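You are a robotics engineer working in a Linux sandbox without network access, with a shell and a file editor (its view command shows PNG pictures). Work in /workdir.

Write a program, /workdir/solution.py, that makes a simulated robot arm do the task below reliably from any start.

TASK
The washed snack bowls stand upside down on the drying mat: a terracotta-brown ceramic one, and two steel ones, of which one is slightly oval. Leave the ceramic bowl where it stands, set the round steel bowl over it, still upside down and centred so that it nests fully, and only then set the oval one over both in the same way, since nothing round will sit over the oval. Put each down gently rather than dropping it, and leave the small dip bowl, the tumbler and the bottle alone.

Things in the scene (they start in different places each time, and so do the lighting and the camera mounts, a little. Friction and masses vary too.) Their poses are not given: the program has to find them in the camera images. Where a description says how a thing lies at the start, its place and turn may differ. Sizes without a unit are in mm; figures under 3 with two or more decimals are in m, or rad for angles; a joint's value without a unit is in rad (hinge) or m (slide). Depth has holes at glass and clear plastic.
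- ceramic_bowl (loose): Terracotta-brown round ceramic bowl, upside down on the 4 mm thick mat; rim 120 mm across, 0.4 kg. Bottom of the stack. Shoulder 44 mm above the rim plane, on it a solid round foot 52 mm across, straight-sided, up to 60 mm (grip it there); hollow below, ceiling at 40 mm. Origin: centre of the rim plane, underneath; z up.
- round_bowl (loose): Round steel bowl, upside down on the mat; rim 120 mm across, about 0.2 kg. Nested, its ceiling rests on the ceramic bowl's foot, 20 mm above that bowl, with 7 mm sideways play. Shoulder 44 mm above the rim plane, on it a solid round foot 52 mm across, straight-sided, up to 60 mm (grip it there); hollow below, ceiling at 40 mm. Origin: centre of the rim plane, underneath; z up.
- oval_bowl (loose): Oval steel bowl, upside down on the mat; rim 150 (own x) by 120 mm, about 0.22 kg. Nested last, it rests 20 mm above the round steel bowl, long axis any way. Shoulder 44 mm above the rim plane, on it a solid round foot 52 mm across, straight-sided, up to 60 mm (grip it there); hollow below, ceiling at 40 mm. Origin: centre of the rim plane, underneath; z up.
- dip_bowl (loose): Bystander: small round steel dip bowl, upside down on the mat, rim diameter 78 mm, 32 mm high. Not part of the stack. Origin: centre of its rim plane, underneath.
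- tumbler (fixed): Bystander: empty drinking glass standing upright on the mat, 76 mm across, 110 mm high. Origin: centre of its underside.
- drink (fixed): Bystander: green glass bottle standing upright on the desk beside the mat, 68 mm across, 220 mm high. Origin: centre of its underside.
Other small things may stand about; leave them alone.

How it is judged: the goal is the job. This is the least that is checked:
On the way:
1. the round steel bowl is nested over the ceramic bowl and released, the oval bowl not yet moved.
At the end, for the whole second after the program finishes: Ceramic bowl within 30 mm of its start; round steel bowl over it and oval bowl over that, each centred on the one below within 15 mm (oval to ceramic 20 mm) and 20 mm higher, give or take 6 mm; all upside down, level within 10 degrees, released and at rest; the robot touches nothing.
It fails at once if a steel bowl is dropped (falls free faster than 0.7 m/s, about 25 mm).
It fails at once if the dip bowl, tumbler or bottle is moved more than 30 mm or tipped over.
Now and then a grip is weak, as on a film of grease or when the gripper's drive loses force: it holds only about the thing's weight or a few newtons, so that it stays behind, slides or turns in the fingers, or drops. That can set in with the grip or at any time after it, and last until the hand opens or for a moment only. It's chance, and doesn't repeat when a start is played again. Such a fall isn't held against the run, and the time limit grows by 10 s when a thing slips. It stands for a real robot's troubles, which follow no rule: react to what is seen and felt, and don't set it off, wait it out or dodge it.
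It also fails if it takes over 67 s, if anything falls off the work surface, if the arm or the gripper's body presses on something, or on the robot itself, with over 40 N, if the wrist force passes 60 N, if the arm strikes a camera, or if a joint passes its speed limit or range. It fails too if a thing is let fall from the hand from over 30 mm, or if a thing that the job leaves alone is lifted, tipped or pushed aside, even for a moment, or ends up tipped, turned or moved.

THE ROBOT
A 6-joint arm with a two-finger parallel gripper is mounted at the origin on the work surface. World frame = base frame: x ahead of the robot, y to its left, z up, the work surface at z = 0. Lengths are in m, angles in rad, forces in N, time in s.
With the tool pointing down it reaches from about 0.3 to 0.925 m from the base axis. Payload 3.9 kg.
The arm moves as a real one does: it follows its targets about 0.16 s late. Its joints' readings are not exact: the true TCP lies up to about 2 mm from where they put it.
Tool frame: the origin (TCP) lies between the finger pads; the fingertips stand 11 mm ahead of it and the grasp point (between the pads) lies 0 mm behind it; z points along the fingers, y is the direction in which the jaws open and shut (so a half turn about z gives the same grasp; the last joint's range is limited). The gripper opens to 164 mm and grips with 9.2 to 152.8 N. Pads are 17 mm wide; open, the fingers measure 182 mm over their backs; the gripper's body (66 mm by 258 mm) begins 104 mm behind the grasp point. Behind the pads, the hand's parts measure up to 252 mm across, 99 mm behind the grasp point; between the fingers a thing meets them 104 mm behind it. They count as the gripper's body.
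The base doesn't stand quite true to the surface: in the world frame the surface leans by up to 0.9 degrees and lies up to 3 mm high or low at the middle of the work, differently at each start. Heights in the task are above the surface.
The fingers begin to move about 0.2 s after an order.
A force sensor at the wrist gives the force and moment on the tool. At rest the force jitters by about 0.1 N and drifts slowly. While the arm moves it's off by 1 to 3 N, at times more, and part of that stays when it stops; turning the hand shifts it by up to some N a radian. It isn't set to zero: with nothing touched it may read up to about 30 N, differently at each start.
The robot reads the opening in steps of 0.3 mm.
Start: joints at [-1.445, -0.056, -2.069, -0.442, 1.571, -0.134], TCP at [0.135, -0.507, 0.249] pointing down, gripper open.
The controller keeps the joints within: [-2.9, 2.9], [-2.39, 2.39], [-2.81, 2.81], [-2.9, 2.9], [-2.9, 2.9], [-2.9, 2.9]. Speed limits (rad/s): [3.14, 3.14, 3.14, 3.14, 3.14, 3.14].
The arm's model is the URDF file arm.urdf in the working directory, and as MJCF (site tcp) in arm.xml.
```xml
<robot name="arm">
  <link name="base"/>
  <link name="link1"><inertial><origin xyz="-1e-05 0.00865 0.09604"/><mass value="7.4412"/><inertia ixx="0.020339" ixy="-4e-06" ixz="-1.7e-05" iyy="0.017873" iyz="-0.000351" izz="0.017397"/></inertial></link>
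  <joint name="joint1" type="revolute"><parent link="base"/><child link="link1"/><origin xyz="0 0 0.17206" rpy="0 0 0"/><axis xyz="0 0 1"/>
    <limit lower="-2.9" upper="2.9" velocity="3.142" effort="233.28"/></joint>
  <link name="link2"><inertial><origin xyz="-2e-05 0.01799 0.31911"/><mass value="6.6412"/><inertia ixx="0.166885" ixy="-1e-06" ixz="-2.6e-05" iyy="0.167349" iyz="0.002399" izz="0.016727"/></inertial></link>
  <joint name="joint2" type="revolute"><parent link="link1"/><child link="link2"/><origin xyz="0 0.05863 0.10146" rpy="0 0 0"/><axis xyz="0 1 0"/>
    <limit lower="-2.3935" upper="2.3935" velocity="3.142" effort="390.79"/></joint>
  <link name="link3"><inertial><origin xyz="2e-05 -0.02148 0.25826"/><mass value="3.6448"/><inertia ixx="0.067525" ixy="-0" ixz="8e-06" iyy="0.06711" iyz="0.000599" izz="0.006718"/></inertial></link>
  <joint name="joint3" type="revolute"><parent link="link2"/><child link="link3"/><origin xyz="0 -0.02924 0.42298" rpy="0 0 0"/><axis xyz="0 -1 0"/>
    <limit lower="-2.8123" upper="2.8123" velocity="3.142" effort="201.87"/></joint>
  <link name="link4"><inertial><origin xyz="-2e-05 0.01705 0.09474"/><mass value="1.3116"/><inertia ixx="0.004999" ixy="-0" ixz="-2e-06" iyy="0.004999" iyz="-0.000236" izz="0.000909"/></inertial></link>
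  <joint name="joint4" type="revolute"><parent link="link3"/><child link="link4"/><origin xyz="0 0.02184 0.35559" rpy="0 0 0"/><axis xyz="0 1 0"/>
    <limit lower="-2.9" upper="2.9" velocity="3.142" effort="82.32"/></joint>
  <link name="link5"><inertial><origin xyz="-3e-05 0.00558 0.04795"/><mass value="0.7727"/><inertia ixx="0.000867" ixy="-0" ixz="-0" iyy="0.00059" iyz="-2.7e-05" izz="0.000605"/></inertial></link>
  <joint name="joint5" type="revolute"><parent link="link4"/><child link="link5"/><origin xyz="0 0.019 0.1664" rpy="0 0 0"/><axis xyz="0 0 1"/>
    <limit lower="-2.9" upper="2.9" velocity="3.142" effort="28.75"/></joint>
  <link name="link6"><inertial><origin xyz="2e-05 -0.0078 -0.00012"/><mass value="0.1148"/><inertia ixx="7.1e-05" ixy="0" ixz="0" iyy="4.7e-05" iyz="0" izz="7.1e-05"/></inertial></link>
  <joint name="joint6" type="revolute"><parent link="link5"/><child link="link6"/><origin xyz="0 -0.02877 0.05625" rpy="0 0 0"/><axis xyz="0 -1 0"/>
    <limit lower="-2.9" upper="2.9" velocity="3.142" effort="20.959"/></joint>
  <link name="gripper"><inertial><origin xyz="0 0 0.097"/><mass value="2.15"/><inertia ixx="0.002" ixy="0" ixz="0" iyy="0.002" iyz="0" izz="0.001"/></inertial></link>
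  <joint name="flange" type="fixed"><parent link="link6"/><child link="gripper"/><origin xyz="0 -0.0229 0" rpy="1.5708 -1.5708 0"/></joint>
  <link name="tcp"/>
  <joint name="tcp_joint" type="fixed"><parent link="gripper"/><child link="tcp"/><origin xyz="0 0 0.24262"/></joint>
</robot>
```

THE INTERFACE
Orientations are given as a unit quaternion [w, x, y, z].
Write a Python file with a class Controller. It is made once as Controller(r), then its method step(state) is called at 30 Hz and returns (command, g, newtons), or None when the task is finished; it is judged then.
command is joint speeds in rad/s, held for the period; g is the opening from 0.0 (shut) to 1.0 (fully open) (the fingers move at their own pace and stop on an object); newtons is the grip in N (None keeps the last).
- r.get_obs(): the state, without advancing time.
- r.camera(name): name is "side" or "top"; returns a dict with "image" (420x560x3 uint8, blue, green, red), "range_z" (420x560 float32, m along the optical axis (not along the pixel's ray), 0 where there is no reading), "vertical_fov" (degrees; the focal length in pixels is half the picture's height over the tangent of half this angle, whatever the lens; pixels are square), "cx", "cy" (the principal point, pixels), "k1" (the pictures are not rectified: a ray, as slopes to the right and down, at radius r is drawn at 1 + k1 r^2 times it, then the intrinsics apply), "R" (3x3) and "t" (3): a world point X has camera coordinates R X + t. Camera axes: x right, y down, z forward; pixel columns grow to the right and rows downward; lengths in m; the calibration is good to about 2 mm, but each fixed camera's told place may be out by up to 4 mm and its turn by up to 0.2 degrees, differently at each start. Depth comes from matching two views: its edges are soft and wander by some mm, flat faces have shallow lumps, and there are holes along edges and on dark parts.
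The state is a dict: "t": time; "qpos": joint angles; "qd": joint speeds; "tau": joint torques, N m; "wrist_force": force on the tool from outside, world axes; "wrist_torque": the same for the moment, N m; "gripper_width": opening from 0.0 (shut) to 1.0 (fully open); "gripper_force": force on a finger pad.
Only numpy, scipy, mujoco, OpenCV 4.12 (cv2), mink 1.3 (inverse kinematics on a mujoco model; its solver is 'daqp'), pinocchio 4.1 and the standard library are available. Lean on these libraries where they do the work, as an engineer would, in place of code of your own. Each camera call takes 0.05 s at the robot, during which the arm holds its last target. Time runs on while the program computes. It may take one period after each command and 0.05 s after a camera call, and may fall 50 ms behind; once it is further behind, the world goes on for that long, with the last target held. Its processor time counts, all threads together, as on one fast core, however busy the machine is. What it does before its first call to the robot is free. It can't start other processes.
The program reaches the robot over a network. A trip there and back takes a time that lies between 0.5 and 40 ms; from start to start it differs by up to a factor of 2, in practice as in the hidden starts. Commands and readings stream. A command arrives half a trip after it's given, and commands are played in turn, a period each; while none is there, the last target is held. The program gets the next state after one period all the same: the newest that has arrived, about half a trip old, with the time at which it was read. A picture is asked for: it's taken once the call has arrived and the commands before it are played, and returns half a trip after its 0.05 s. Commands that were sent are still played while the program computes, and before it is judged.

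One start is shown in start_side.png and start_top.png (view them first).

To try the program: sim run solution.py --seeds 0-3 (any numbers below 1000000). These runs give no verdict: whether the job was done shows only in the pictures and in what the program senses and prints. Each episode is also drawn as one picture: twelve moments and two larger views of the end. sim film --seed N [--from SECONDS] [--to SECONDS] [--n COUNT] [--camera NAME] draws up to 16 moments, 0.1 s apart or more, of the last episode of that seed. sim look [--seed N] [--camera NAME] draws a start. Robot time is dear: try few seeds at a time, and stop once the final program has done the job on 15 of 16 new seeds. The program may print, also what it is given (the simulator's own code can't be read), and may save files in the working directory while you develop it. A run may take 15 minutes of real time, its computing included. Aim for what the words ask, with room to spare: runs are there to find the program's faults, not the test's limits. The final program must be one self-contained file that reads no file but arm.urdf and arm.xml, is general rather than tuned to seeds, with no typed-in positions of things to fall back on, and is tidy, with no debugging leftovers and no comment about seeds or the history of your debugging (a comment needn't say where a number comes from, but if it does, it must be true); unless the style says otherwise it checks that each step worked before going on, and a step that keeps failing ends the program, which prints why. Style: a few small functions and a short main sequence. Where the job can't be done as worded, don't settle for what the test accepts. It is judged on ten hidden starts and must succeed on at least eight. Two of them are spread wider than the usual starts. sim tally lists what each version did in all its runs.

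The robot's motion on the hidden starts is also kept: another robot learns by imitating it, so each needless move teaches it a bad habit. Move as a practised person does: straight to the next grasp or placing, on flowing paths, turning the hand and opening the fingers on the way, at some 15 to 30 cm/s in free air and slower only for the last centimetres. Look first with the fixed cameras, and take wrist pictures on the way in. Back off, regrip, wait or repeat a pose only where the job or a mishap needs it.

View /workdir/start_side.png

View /workdir/start_top.png

```bash
cd /workdir; ls -la; cat arm.xml; sim --help; sim run --help; sim look --help; nproc
```

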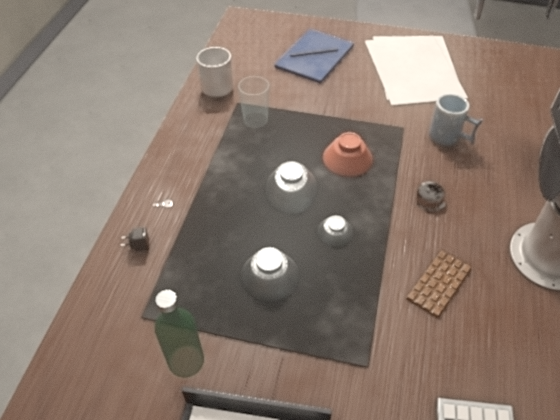

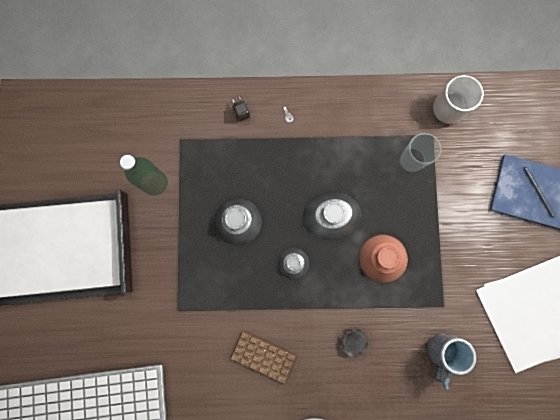

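```text
total 632
drwxr-xr-x  3 agent agent   4096 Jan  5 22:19 .
drwxr-xr-x 23 root  root    4096 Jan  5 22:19 ..
-rw-r--r--  1 agent agent   3058 Jan  1  1970 arm.urdf
-rw-r--r--  1 agent agent   2095 Jan  1  1970 arm.xml
drwxr-xr-x  2 agent agent   4096 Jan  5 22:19 pics
-rw-r--r--  1 agent agent 301170 Jan  1  1970 start_side.png
-rw-r--r--  1 agent agent 320144 Jan  1  1970 start_top.png
<mujoco model="arm">
  <compiler angle="radian" eulerseq="XYZ"/>
  <worldbody>
    <body name="link1" pos="0 0 0.17206" euler="0 0 0">
      <joint name="joint1" axis="0 0 1" range="-2.9 2.9" armature="1.52"/>
      <inertial pos="-1e-05 0.00865 0.09604" mass="7.4412" fullinertia="0.020339 0.017873 0.017397 -4e-06 -1.7e-05 -0.000351"/>
      <body name="link2" pos="0 0.05863 0.10146" euler="0 0 0">
        <joint name="joint2" axis="0 1 0" range="-2.3935 2.3935" armature="2.82"/>
        <inertial pos="-2e-05 0.01799 0.31911" mass="6.6412" fullinertia="0.166885 0.167349 0.016727 -1e-06 -2.6e-05 0.002399"/>
        <body name="link3" pos="0 -0.02924 0.42298" euler="0 0 0">
          <joint name="joint3" axis="0 -1 0" range="-2.8123 2.8123" armature="0.999"/>
          <inertial pos="2e-05 -0.02148 0.25826" mass="3.6448" fullinertia="0.067525 0.06711 0.006718 -0 8e-06 0.000599"/>
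          <body name="link4" pos="0 0.02184 0.35559" euler="0 0 0">
            <joint name="joint4" axis="0 1 0" range="-2.9 2.9" armature="0.495"/>
            <inertial pos="-2e-05 0.01705 0.09474" mass="1.3116" fullinertia="0.004999 0.004999 0.000909 -0 -2e-06 -0.000236"/>
            <body name="link5" pos="0 0.019 0.1664" euler="0 0 0">
              <joint name="joint5" axis="0 0 1" range="-2.9 2.9" armature="0.155"/>
              <inertial pos="-3e-05 0.00558 0.04795" mass="0.7727" fullinertia="0.000867 0.00059 0.000605 -0 -0 -2.7e-05"/>
              <body name="link6" pos="0 -0.02877 0.05625" euler="0 0 0">
                <joint name="joint6" axis="0 -1 0" range="-2.9 2.9" armature="0.115"/>
                <inertial pos="2e-05 -0.0078 -0.00012" mass="0.1148" fullinertia="7.1e-05 4.7e-05 7.1e-05 0 0 0"/>
                <body name="gripper" pos="0 -0.0229 0" euler="1.5708 -1.5708 0">
                  <inertial pos="0 0 0.097" mass="2.15" diaginertia="0.002 0.002 0.001"/>
                  <site name="tcp" pos="0 0 0.24262"/>
                </body>
              </body>
            </body>
          </body>
        </body>
      </body>
    </body>
  </worldbody>
</mujoco>usage: sim [-h] {run,look,film,tally} ...

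positional arguments:
  {run,look,film,tally}

options:
  -h, --help            show this help message and exit
usage: sim run [-h] [--seeds SEEDS] [--film] program

positional arguments:
  program

options:
  -h, --help     show this help message and exit
  --seeds SEEDS
  --film
usage: sim look [-h] [--seed SEED] [--camera CAMERA]

options:
  -h, --help       show this help message and exit
  --seed SEED
  --camera CAMERA
4
```

```bash
cd /workdir; mkdir -p data; cat > cap.py <<'E'
import pickle, time, os
import numpy as np
class Controller:
    def __init__(s, r):
        s.r=r
    def step(s, st):
        d={'st':st}
        for n in ('top','side'):
            d[n]=s.r.camera(n)
        d['top2']=s.r.camera('top')
        k='%d'%int(abs(d['top']['t'][0])*1e8)
        pickle.dump(d,open('cap_%s.pkl'%k,'wb'))
        print(k, st)
        return None
E
sim run cap.py --seeds 0-7; ls . pics
```

```text
seed 0: ran (1.47 s)
  peaks (forces smoothed over 0.04 s; joint_speed as a share of its limit): {'wrist_N': 0.07, 'joint_speed': 0.0}
  printed:
    5865963 {'t': 0.0, 'qpos': array([-1.44520688, -0.05598727, -2.06894908, -0.44137146,  1.57080142,
           -0.13422011]), 'qd': array([ 0.00073261, -0.00024518, -0.00104926,  0.00027099, -0.00113449,
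           -0.0001233 ]), 'tau': array([-4.88991403e-02, -2.62108935e+01,  3.33910880e+01, -7.86756111e+00,
           -2.20539027e-02,  1.84466029e-02]), 'wrist_force': array([ 2.78885399,  5.32534021, -8.91772226]), 'wrist_torque': array([ 0.18209367, -0.01114861,  0.0511882 ]), 'gripper_force': 0.0, 'gripper_width': 0.9994270388882116}
seed 1: ran (1.47 s)
  peaks (forces smoothed over 0.04 s; joint_speed as a share of its limit): {'wrist_N': 0.04, 'joint_speed': 0.0}
  printed:
    7927967 {'t': 0.0, 'qpos': array([-1.44520242, -0.05597469, -2.06896268, -0.44138151,  1.57079877,
           -0.13419556]), 'qd': array([ 5.05435899e-05,  3.50591309e-04, -7.37674087e-04,  1.31209179e-04,
            1.65973783e-03,  1.44676672e-03]), 'tau': array([  0.3816345 , -26.57661398,  33.30839494,  -7.83665492,
             0.06909196,   0.04298829]), 'wrist_force': array([ 0.7834067 , -5.10164064, -2.30022545]), 'wrist_torque': array([0.02050468, 0.00071143, 0.01830165]), 'gripper_force': 0.0, 'gripper_width': 0.9994270388882116}
seed 2: ran (1.47 s)
  peaks (forces smoothed over 0.04 s; joint_speed as a share of its limit): {'wrist_N': 0.05, 'joint_speed': 0.0}
  printed:
    4754826 {'t': 0.0, 'qpos': array([-1.44518325, -0.05597947, -2.06895604, -0.44137172,  1.57079563,
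           -0.13418783]), 'qd': array([-0.00031056, -0.00053124,  0.00184227,  0.00070206,  0.00094444,
           -0.00116236]), 'tau': array([-1.48654034e-01, -2.62426548e+01,  3.34119826e+01, -7.87264865e+00,
           -2.75260959e-02, -3.32002267e-02]), 'wrist_force': array([-0.20882686, -1.92362101, -7.65955839]), 'wrist_torque': array([ 0.03536698, -0.11589661,  0.0293818 ]), 'gripper_force': 0.0, 'gripper_width': 0.9994270388882116}
seed 3: ran (1.48 s)
  peaks (forces smoothed over 0.04 s; joint_speed as a share of its limit): {'wrist_N': 0.03, 'joint_speed': 0.0}
  printed:
    6981652 {'t': 0.0, 'qpos': array([-1.44518937, -0.05597824, -2.06954595, -0.4413778 ,  1.57082336,
           -0.13420009]), 'qd': array([-0.00062751,  0.00058556,  0.00013026,  0.0009838 , -0.00023297,
           -0.00079495]), 'tau': array([-4.24569283e-01, -2.66047140e+01,  2.95931485e+01, -7.79140939e+00,
           -4.02392236e-02, -6.74405513e-03]), 'wrist_force': array([2.52114176, 0.01127907, 0.27727364]), 'wrist_torque': array([-0.00883345, -0.03135854,  0.0258047 ]), 'gripper_force': 0.0, 'gripper_width': 0.9994270388882116}
seed 4: ran (1.47 s)
  peaks (forces smoothed over 0.04 s; joint_speed as a share of its limit): {'wrist_N': 0.04, 'joint_speed': 0.0}
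  printed:
    6678701 {'t': 0.0, 'qpos': array([-1.44519943, -0.05597387, -2.06953763, -0.44137144,  1.57080231,
           -0.13420097]), 'qd': array([-2.76905534e-04,  2.42719585e-04, -2.44078537e-04, -1.31322324e-04,
           -5.60517448e-04,  2.93883880e-05]), 'tau': array([ 2.93465878e-01, -2.67349973e+01,  2.95414848e+01, -7.81414440e+00,
           -2.92540058e-02, -2.51164640e-02]), 'wrist_force': array([-6.29884175, -0.54630448, -1.89410664]), 'wrist_torque': array([-0.02932413,  0.17181196,  0.06168114]), 'gripper_force': 0.0, 'gripper_width': 0.9994270388882116}
seed 5: ran (1.47 s)
  peaks (forces smoothed over 0.04 s; joint_speed as a share of its limit): {'wrist_N': 0.03, 'joint_speed': 0.0}
  printed:
    6698040 {'t': 0.0, 'qpos': array([-1.44519222, -0.05599054, -2.06896107, -0.44138707,  1.57080848,
           -0.13421285]), 'qd': array([ 0.00033409,  0.00137177,  0.0005235 , -0.00113202,  0.00043055,
           -0.00049893]), 'tau': array([-1.07969565e-01, -2.62486114e+01,  3.33926597e+01, -7.84122680e+00,
           -7.32743193e-02,  2.14495061e-02]), 'wrist_force': array([ 1.20411963, -6.25839187, -1.22894727]), 'wrist_torque': array([-0.43316526, -0.04592411, -0.19952568]), 'gripper_force': 0.0, 'gripper_width': 0.9994270388882116}
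seed 6: ran (1.48 s)
  peaks (forces smoothed over 0.04 s; joint_speed as a share of its limit): {'wrist_N': 0.03, 'joint_speed': 0.0}
  printed:
    4681266 {'t': 0.0, 'qpos': array([-1.4452117 , -0.05598734, -2.06896178, -0.44137809,  1.5707866 ,
           -0.13418954]), 'qd': array([-6.71746907e-04,  1.26970994e-03, -1.68998974e-05, -1.21054466e-03,
           -5.76140460e-04,  5.80682897e-04]), 'tau': array([ 2.63517999e-01, -2.65296948e+01,  3.33249238e+01, -7.79342113e+00,
            5.96543707e-02,  2.07113506e-02]), 'wrist_force': array([-2.76543548,  7.09775407,  0.78722885]), 'wrist_torque': array([ 0.22034066,  0.10037064, -0.19108103]), 'gripper_force': 0.0, 'gripper_width': 0.9994270388882116}
seed 7: ran (1.47 s)
  peaks (forces smoothed over 0.04 s; joint_speed as a share of its limit): {'wrist_N': 0.03, 'joint_speed': 0.0}
  printed:
    6333805 {'t': 0.0, 'qpos': array([-1.44520105, -0.05598034, -2.06954613, -0.44139439,  1.57080989,
           -0.13420951]), 'qd': array([-0.00042412,  0.00030628,  0.00010738, -0.00031994,  0.00088001,
           -0.00082008]), 'tau': array([ -0.29008203, -26.17224131,  29.6793003 ,  -7.76470053,
            -0.07659182,  -0.06416104]), 'wrist_force': array([ 1.4938764 , -4.98278479,  0.54760703]), 'wrist_torque': array([-0.11089434, -0.04315266, -0.05083246]), 'gripper_force': 0.0, 'gripper_width': 0.9994270388882116}
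8 run
.:
arm.urdf
arm.xml
cap.py
cap_4681266.pkl
cap_4754826.pkl
cap_5865963.pkl
cap_6333805.pkl
cap_6678701.pkl
cap_6698040.pkl
cap_6981652.pkl
cap_7927967.pkl
data
pics
start_side.png
start_top.png

pics:
```

```bash
cd /workdir; i=0; for k in 5865963 7927967 4754826 6981652 6678701 6698040 4681266 6333805; do mv cap_$k.pkl data/s$i.pkl; i=$((i+1)); done
cat > v.py <<'E'
import pickle,numpy as np,cv2
def cloud(c):
    h,w=c['range_z'].shape; f=h/2/np.tan(np.radians(c['vertical_fov'])/2)
    u,v=np.meshgrid(np.arange(w),np.arange(h)); d=np.stack([(u-c['cx'])/f,(v-c['cy'])/f],-1); p=d.copy()
    for _ in range(6): p=d/(1+c['k1']*(p**2).sum(-1,keepdims=True))
    z=c['range_z'][...,None]
    return (np.concatenate([p*z,z],-1)-c['t'])@np.array(c['R'])
if __name__=='__main__':
  rows=[]
  for i in range(8):
    d=pickle.load(open(f'data/s{i}.pkl','rb')); row=[]
    for n in('top','side'):
        c=d[n]; print(n,{k:v for k,v in c.items() if k not in('image','range_z','R','t')},-np.array(c['R']).T@c['t'])
        P=cloud(c); z=cv2.applyColorMap(np.clip((P[...,2]+.01)/.1*255,0,255).astype('u1'),cv2.COLORMAP_TURBO); z[c['range_z']==0]=0
        row+=[c['image'],z]
    rows.append(np.hstack(row))
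  cv2.imwrite('a.png',np.vstack(rows[:4]));cv2.imwrite('b.png',np.vstack(rows[4:]))
E
python3 v.py
```

View /workdir/a.png

View /workdir/b.png

```text
top {'vertical_fov': 48.40519579198872, 'cx': 277.7030481650614, 'cy': 215.0567880349168, 'k1': 0.048014374817570246} [0.41695347 0.04887559 1.17030575]
side {'vertical_fov': 40.8667670514327, 'cx': 276.1760467886306, 'cy': 210.1073799732949, 'k1': -0.08649853812807944} [0.40524054 0.75129068 0.92924295]
top {'vertical_fov': 48.40519579198872, 'cx': 277.7030481650614, 'cy': 215.0567880349168, 'k1': 0.048014374817570246} [0.41642073 0.06944406 1.19216663]
side {'vertical_fov': 40.8667670514327, 'cx': 276.1760467886306, 'cy': 210.1073799732949, 'k1': -0.08649853812807944} [0.41613478 0.77433074 0.93617513]
top {'vertical_fov': 48.40519579198872, 'cx': 277.7030481650614, 'cy': 215.0567880349168, 'k1': 0.048014374817570246} [0.40814609 0.07396091 1.19255198]
side {'vertical_fov': 40.8667670514327, 'cx': 276.1760467886306, 'cy': 210.1073799732949, 'k1': -0.08649853812807944} [0.39770459 0.76627657 0.96265526]
top {'vertical_fov': 48.40519579198872, 'cx': 277.7030481650614, 'cy': 215.0567880349168, 'k1': 0.048014374817570246} [0.40680454 0.06430476 1.19015752]
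side {'vertical_fov': 40.8667670514327, 'cx': 276.1760467886306, 'cy': 210.1073799732949, 'k1': -0.08649853812807944} [0.37089976 0.77699191 0.9184542 ]
top {'vertical_fov': 48.40519579198872, 'cx': 277.7030481650614, 'cy': 215.0567880349168, 'k1': 0.048014374817570246} [0.41281794 0.05882022 1.19902004]
side {'vertical_fov': 40.8667670514327, 'cx': 276.1760467886306, 'cy': 210.1073799732949, 'k1': -0.08649853812807944} [0.4286244  0.74962486 0.95186861]
top {'vertical_fov': 48.40519579198872, 'cx': 277.7030481650614, 'cy': 215.0567880349168, 'k1': 0.048014374817570246} [0.41086097 0.06573436 1.18095324]
side {'vertical_fov': 40.8667670514327, 'cx': 276.1760467886306, 'cy': 210.1073799732949, 'k1': -0.08649853812807944} [0.38890163 0.75828907 0.94746892]
top {'vertical_fov': 48.40519579198872, 'cx': 277.7030481650614, 'cy': 215.0567880349168, 'k1': 0.048014374817570246} [0.45124926 0.05137203 1.1863306 ]
side {'vertical_fov': 40.8667670514327, 'cx': 276.1760467886306, 'cy': 210.1073799732949, 'k1': -0.08649853812807944} [0.41597748 0.75526822 0.93832458]
top {'vertical_fov': 48.40519579198872, 'cx': 277.7030481650614, 'cy': 215.0567880349168, 'k1': 0.048014374817570246} [0.39066776 0.04579451 1.17388536]
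side {'vertical_fov': 40.8667670514327, 'cx': 276.1760467886306, 'cy': 210.1073799732949, 'k1': -0.08649853812807944} [0.38041769 0.7421482  0.94841679]
```

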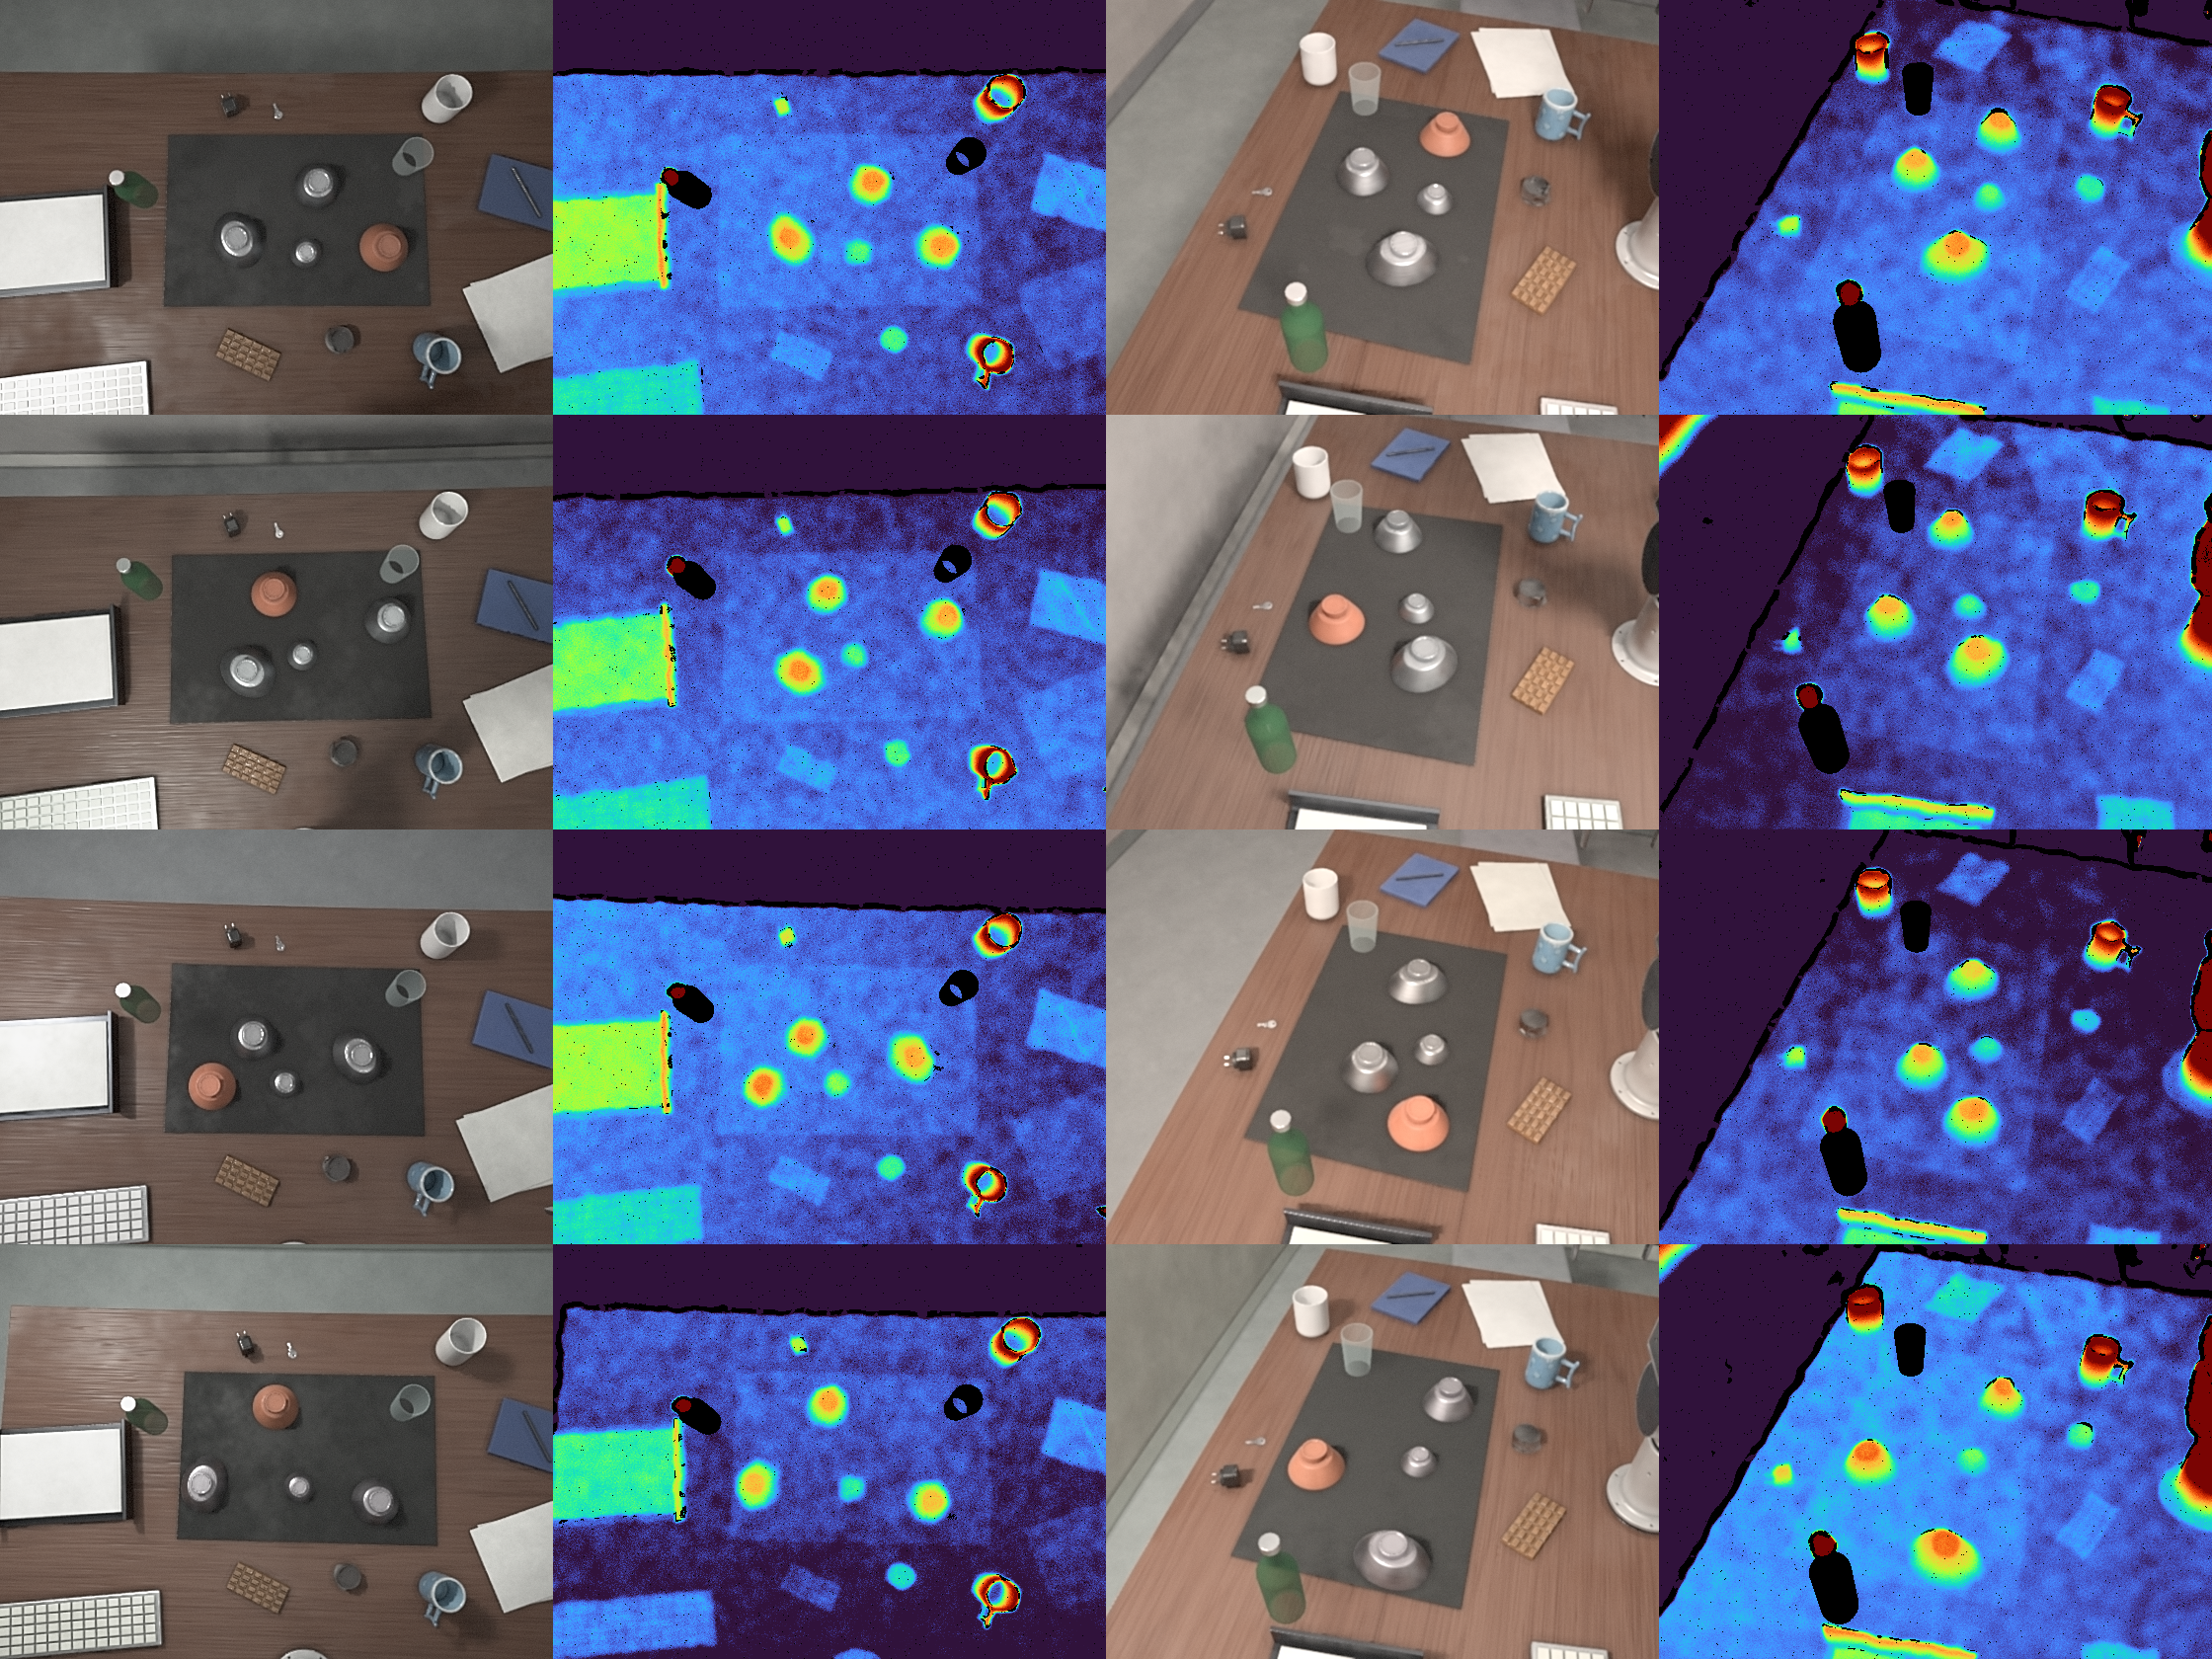

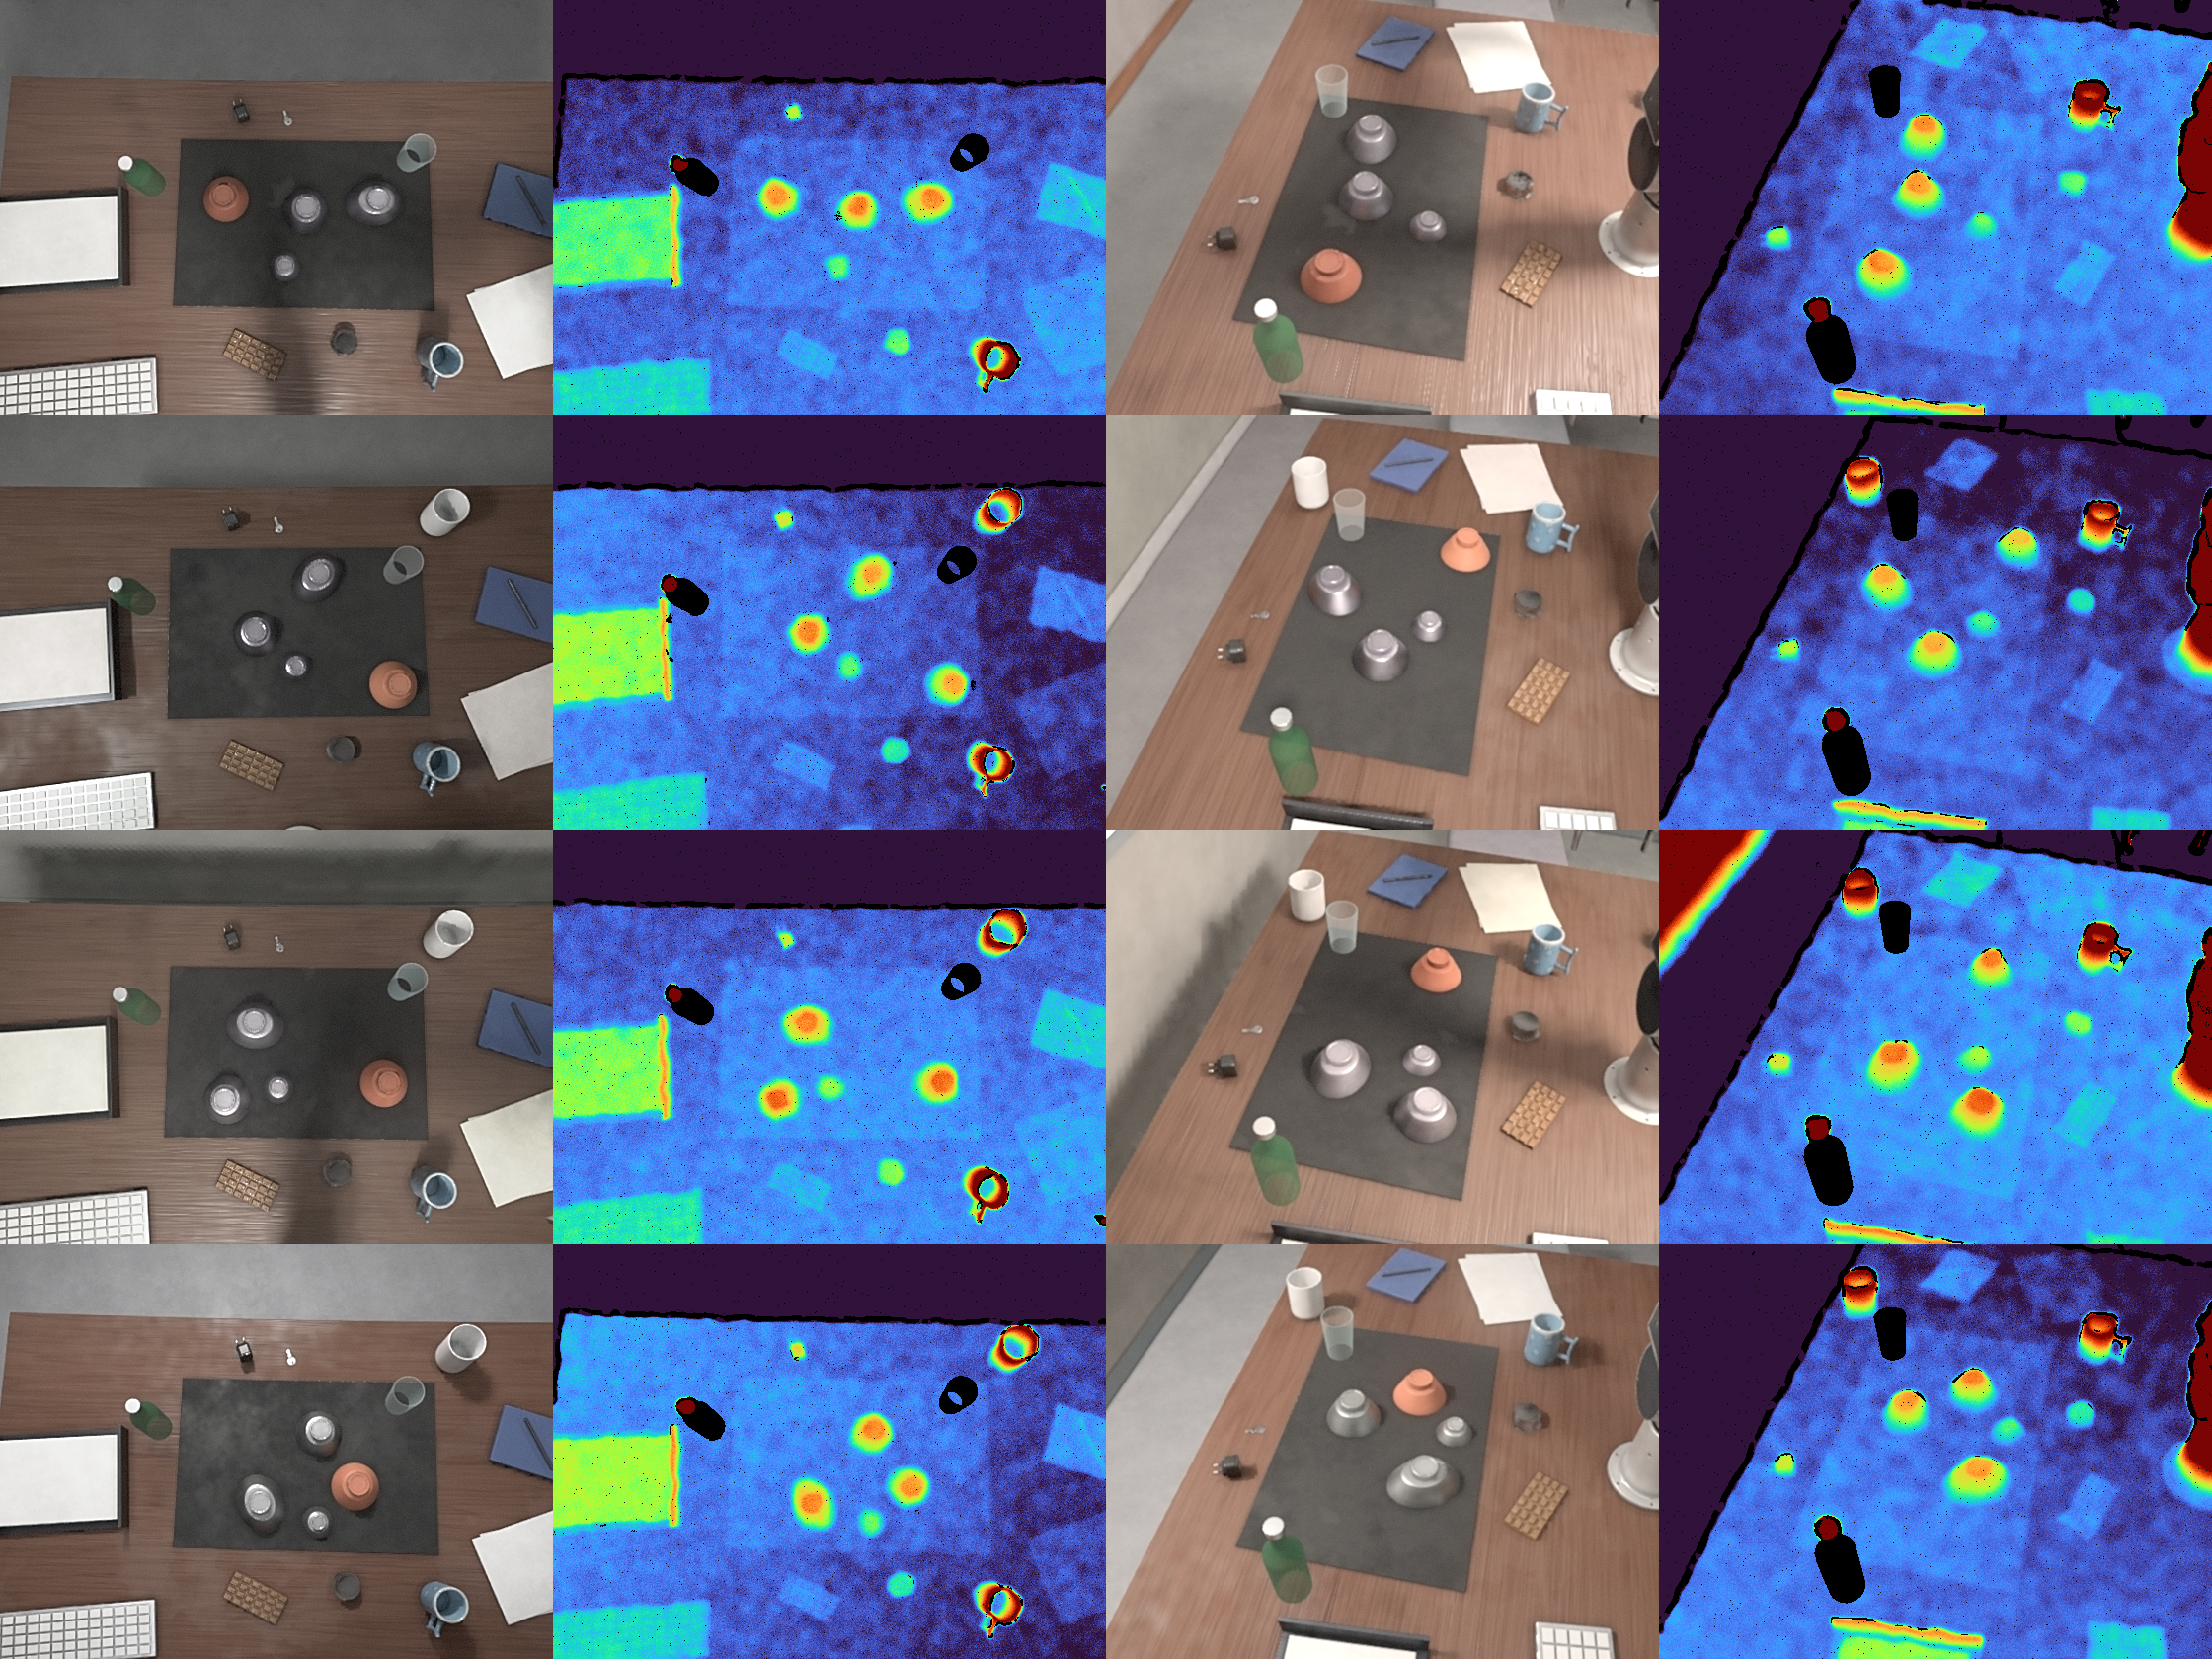

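```bash
cd /workdir; cat > p1.py <<'E'
import pickle,numpy as np,cv2
from v import cloud
from scipy.optimize import least_squares
def plane(P,ok):
    p=P[ok]; m=np.abs(p[:,2])<.02
    A=np.c_[p[:,:2],np.ones(len(p))]
    for tol in(.008,.005,.005,.005):
        c=np.linalg.lstsq(A[m],p[m,2],rcond=None)[0]; m=np.abs(A@c-p[:,2])<tol
    return c
rows=[];prof=[]
for i in range(8):
    d=pickle.load(open(f'data/s{i}.pkl','rb')); row=[]
    for n in('top','top2','side'):
        c=d[n];P=cloud(c); ok=(c['range_z']>0)&(P[...,0]>.38)&(P[...,0]<.76)&(abs(P[...,1])<.31)
        pl=plane(P,ok); H=P[...,2]-P[...,:2]@pl[:2]-pl[2]
        print(i,n,'plane',np.round(np.degrees(pl[:2]),2),round((pl@[.57,0,1])*1e3,1))
        ok=(c['range_z']>0)&(P[...,0]>.3)&(P[...,0]<.85)&(abs(P[...,1])<.38)
        k,l=cv2.connectedComponents((ok&(H>.018)).astype('u1'));out=[]
        for j in range(1,k):
            m=l==j
            if m.sum()<600: continue
            p=P[m];top=m&(H>.05)
            out.append((p[:,1].mean(),np.round(p[:,:2].mean(0)*1e3,1),np.round(P[top][:,:2].mean(0)*1e3,1),np.round(np.sqrt(np.linalg.eigvalsh(np.cov(p[:,:2].T)))*4e3),round(np.percentile(H[m],92)*1e3,1),np.argwhere(m).mean(0).astype(int)))
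        for o in sorted(out,key=lambda o:o[0]):
            print('    ',*o[1:5]); v,u=o[5]
            if n!='top2': row.append(cv2.resize(c['image'][v-40:v+40,u-40:u+40],None,fx=4,fy=4,interpolation=cv2.INTER_CUBIC))
            if o[3][1]-o[3][0]<10 and n=='top':
                r=np.linalg.norm(P[...,:2]-o[2]/1e3,axis=-1)
                prof.append([np.mean(H[ok&(abs(r-a)<.002)]) for a in np.arange(.002,.075,.004)])
    rows.append(np.hstack(row[:6]))
cv2.imwrite('a.png',np.vstack(rows[:5]))
print(np.arange(2,75,4));print(np.round(np.nanmean(prof,0)*1e3,1),np.round(np.nanstd(prof,0)*1e3,1))
E
python3 p1.py
```

View /workdir/a.png

```text
0 top plane [-0.01  0.5 ] 3.9
     [ 487.2 -214.2] [ 487.8 -219.9] [100. 101.] 59.4
     [643.  -52.5] [646.1 -56. ] [ 97. 100.] 59.4
     [507.  146.7] [509.6 148.2] [ 94. 127.] 56.3
0 top2 plane [-0.05  0.53] 3.9
     [ 488.3 -214.8] [ 488.6 -219.9] [ 96. 101.] 58.5
     [642.1 -51.7] [645.7 -54. ] [ 95. 101.] 57.7
     [506.3 146.9] [509.4 147.7] [ 95. 124.] 57.0
0 side plane [-0.28  0.55] 2.8
     [ 481.6 -203.2] [ 483.4 -215.5] [84. 95.] 60.2
     [636.1 -39.5] [639.6 -50.5] [91. 97.] 56.1
     [500.2 161.1] [501.3 148.6] [ 87. 122.] 58.0
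1 top plane [-0.63  0.17] 2.0
     [ 587.4 -221.3] [ 591.8 -228.9] [97. 99.] 58.5
     [657.5  68.9] [664.2  66.9] [ 92. 101.] 59.4
     [460.1 138.5] [462.8 137.9] [101. 123.] 59.3
1 top2 plane [-0.67  0.1 ] 2.0
     [ 587.3 -221.8] [ 592.1 -228.5] [ 97. 101.] 58.1
     [658.9  69.8] [666.   65.9] [ 91. 103.] 59.9
     [460.8 137.6] [463.  137.6] [104. 123.] 59.6
1 side plane [-0.75 -0.06] -1.2
     [ 588.6 -217.8] [ 589.5 -228.4] [88. 98.] 61.5
     [661.5  74.2] [666.6  62. ] [86. 95.] 59.9
     [463.6 143.1] [467.6 132.5] [ 93. 117.] 57.3
2 top plane [0.29 0.61] 4.7
     [ 538.3 -154.5] [ 539.7 -157.9] [100. 128.] 56.1
     [585.  110.9] [587.8 112. ] [ 94. 101.] 57.1
     [460.  212.7] [463.  212.7] [ 93. 100.] 58.7
2 top2 plane [0.26 0.58] 4.7
     [ 537.7 -153.7] [ 541.8 -157.3] [100. 126.] 56.7
     [584.  110.2] [586.6 110.5] [95. 99.] 57.8
     [460.8 211.3] [459.7 212.4] [ 94. 102.] 57.9
2 side plane [0.47 0.74] -3.0
     [ 541.9 -142.1] [ 542.9 -154.9] [ 92. 113.] 56.9
     [588.9 127.5] [591.2 115.6] [84. 96.] 59.6
     [461.5 228.5] [462.7 219.2] [ 84. 101.] 62.1
3 top plane [0.85 0.15] -1.4
     [ 448.5 -172.3] [ 446.9 -175.5] [ 94. 101.] 59.4
     [684.6  83.8] [690.5  83.1] [ 97. 103.] 59.7
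     [477.8 258.4] [480.  261.1] [ 97. 118.] 58.1
3 top2 plane [0.72 0.09] -1.6
     [ 448.2 -173.5] [ 448.5 -177.5] [ 94. 104.] 57.9
     [683.4  84.1] [689.9  82.8] [ 96. 102.] 60.1
     [478.4 258. ] [479.8 263. ] [ 97. 120.] 58.2
3 side plane [0.94 0.14] 9.4
     [ 820.9 -336.9] [ 820.8 -336.2] [31. 76.] 91.0
     [ 444.6 -148.9] [ 445.6 -162.4] [88. 98.] 56.7
     [677.3 104.5] [682.5  95.1] [91. 95.] 56.0
     [477.2 279.6] [480.6 267.9] [ 86. 121.] 59.4
4 top plane [-0.62 -0.24] 4.4
     [ 605.7 -179. ] [ 610.1 -185.4] [101. 123.] 58.7
     [582.3  -3.1] [588.9  -3.5] [ 98. 100.] 60.8
     [610.8 199.7] [615.  201.8] [ 99. 104.] 58.9
4 top2 plane [-0.53 -0.22] 4.6
     [ 604.4 -178.4] [ 609.3 -184.5] [100. 122.] 58.6
     [581.7  -3.3] [586.8  -3.8] [95. 99.] 60.0
     [611.4 200.5] [612.8 201.5] [ 98. 100.] 60.3
4 side plane [-0.66  0.01] 4.7
     [ 611.1 -160.5] [ 613.  -175.2] [ 95. 109.] 58.9
     [585.7  12.3] [590.8   1.7] [85. 93.] 57.3
     [614.1 218.5] [618.6 208.8] [85. 93.] 59.0
5 top plane [0.08 0.78] 2.1
     [ 418.  -233.8] [ 418.3 -241.8] [ 96. 100.] 61.0
     [690.8 -50.9] [693.5 -55. ] [100. 123.] 58.1
     [547.6 105.1] [549.  106.3] [ 96. 101.] 61.5
5 top2 plane [-0.05  0.75] 2.1
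     [ 418.8 -234. ] [ 419.5 -241.5] [ 97. 101.] 59.2
     [689.5 -50.5] [692.9 -52.6] [ 97. 123.] 58.1
     [547.2 105.3] [549.2 105.8] [ 94. 103.] 60.3
5 side plane [0.02 0.79] 0.8
     [ 420.5 -224.6] [ 422.5 -236.1] [91. 97.] 57.2
     [692.5 -36.5] [698.1 -50.7] [ 89. 114.] 58.7
     [548.  120.8] [549.2 109.4] [86. 98.] 56.4
6 top plane [-0.56 -0.05] 7.7
     [ 479.5 -217.4] [ 481.7 -223.2] [ 98. 103.] 59.7
     [619.4 105.8] [624.2 106.3] [ 98. 121.] 57.8
     [434.5 169.5] [434.6 172.3] [ 95. 101.] 60.0
6 top2 plane [-0.56 -0.13] 7.6
     [ 479.2 -216.5] [ 481.5 -222.7] [ 93. 104.] 58.1
     [619.4 103.4] [625.4 105.2] [ 98. 122.] 58.1
     [433.8 169.2] [434.6 172.3] [95. 99.] 59.6
6 side plane [-0.4   0.29] 8.8
     [ 478.9 -199.3] [ 480.  -211.6] [88. 93.] 57.3
     [620.1 123.4] [622.8 109.3] [ 93. 114.] 57.1
     [436.  191.5] [435.1 182. ] [83. 94.] 59.4
7 top plane [0.54 0.57] 5.4
     [ 499.2 -122.1] [ 497.1 -125.3] [94. 98.] 59.4
     [629.2 -29.7] [634.7 -33. ] [ 98. 102.] 58.3
     [450.1 111.3] [451.6 113.7] [ 94. 130.] 59.1
7 top2 plane [0.47 0.59] 5.4
     [ 499.2 -122.1] [ 498.8 -125.4] [93. 95.] 58.5
     [629.3 -29. ] [634.2 -31.3] [97. 99.] 59.4
     [450.4 111.3] [451.7 113.6] [ 94. 126.] 59.3
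7 side plane [0.4  0.66] 3.6
     [ 825.1 -342. ] [ 825.7 -342.8] [26. 68.] 91.0
     [ 503.4 -108.6] [ 507.  -119.4] [83. 97.] 63.1
     [634.3 -17. ] [635.1 -27. ] [88. 90.] 57.7
     [453.5 127.5] [453.2 115.2] [ 87. 120.] 56.2
[ 2  6 10 14 18 22 26 30 34 38 42 46 50 54 58 62 66 70 74]
[59.  58.9 58.9 58.8 58.5 56.7 51.7 46.4 42.4 38.1 32.4 25.5 18.3 11.3
  5.6  1.9  0.3 -0.1 -0.2] [1.6 1.4 1.4 1.  1.  1.3 1.6 1.3 1.2 1.4 1.8 1.9 2.  1.6 1.3 0.8 0.5 0.3
 0.4]
```

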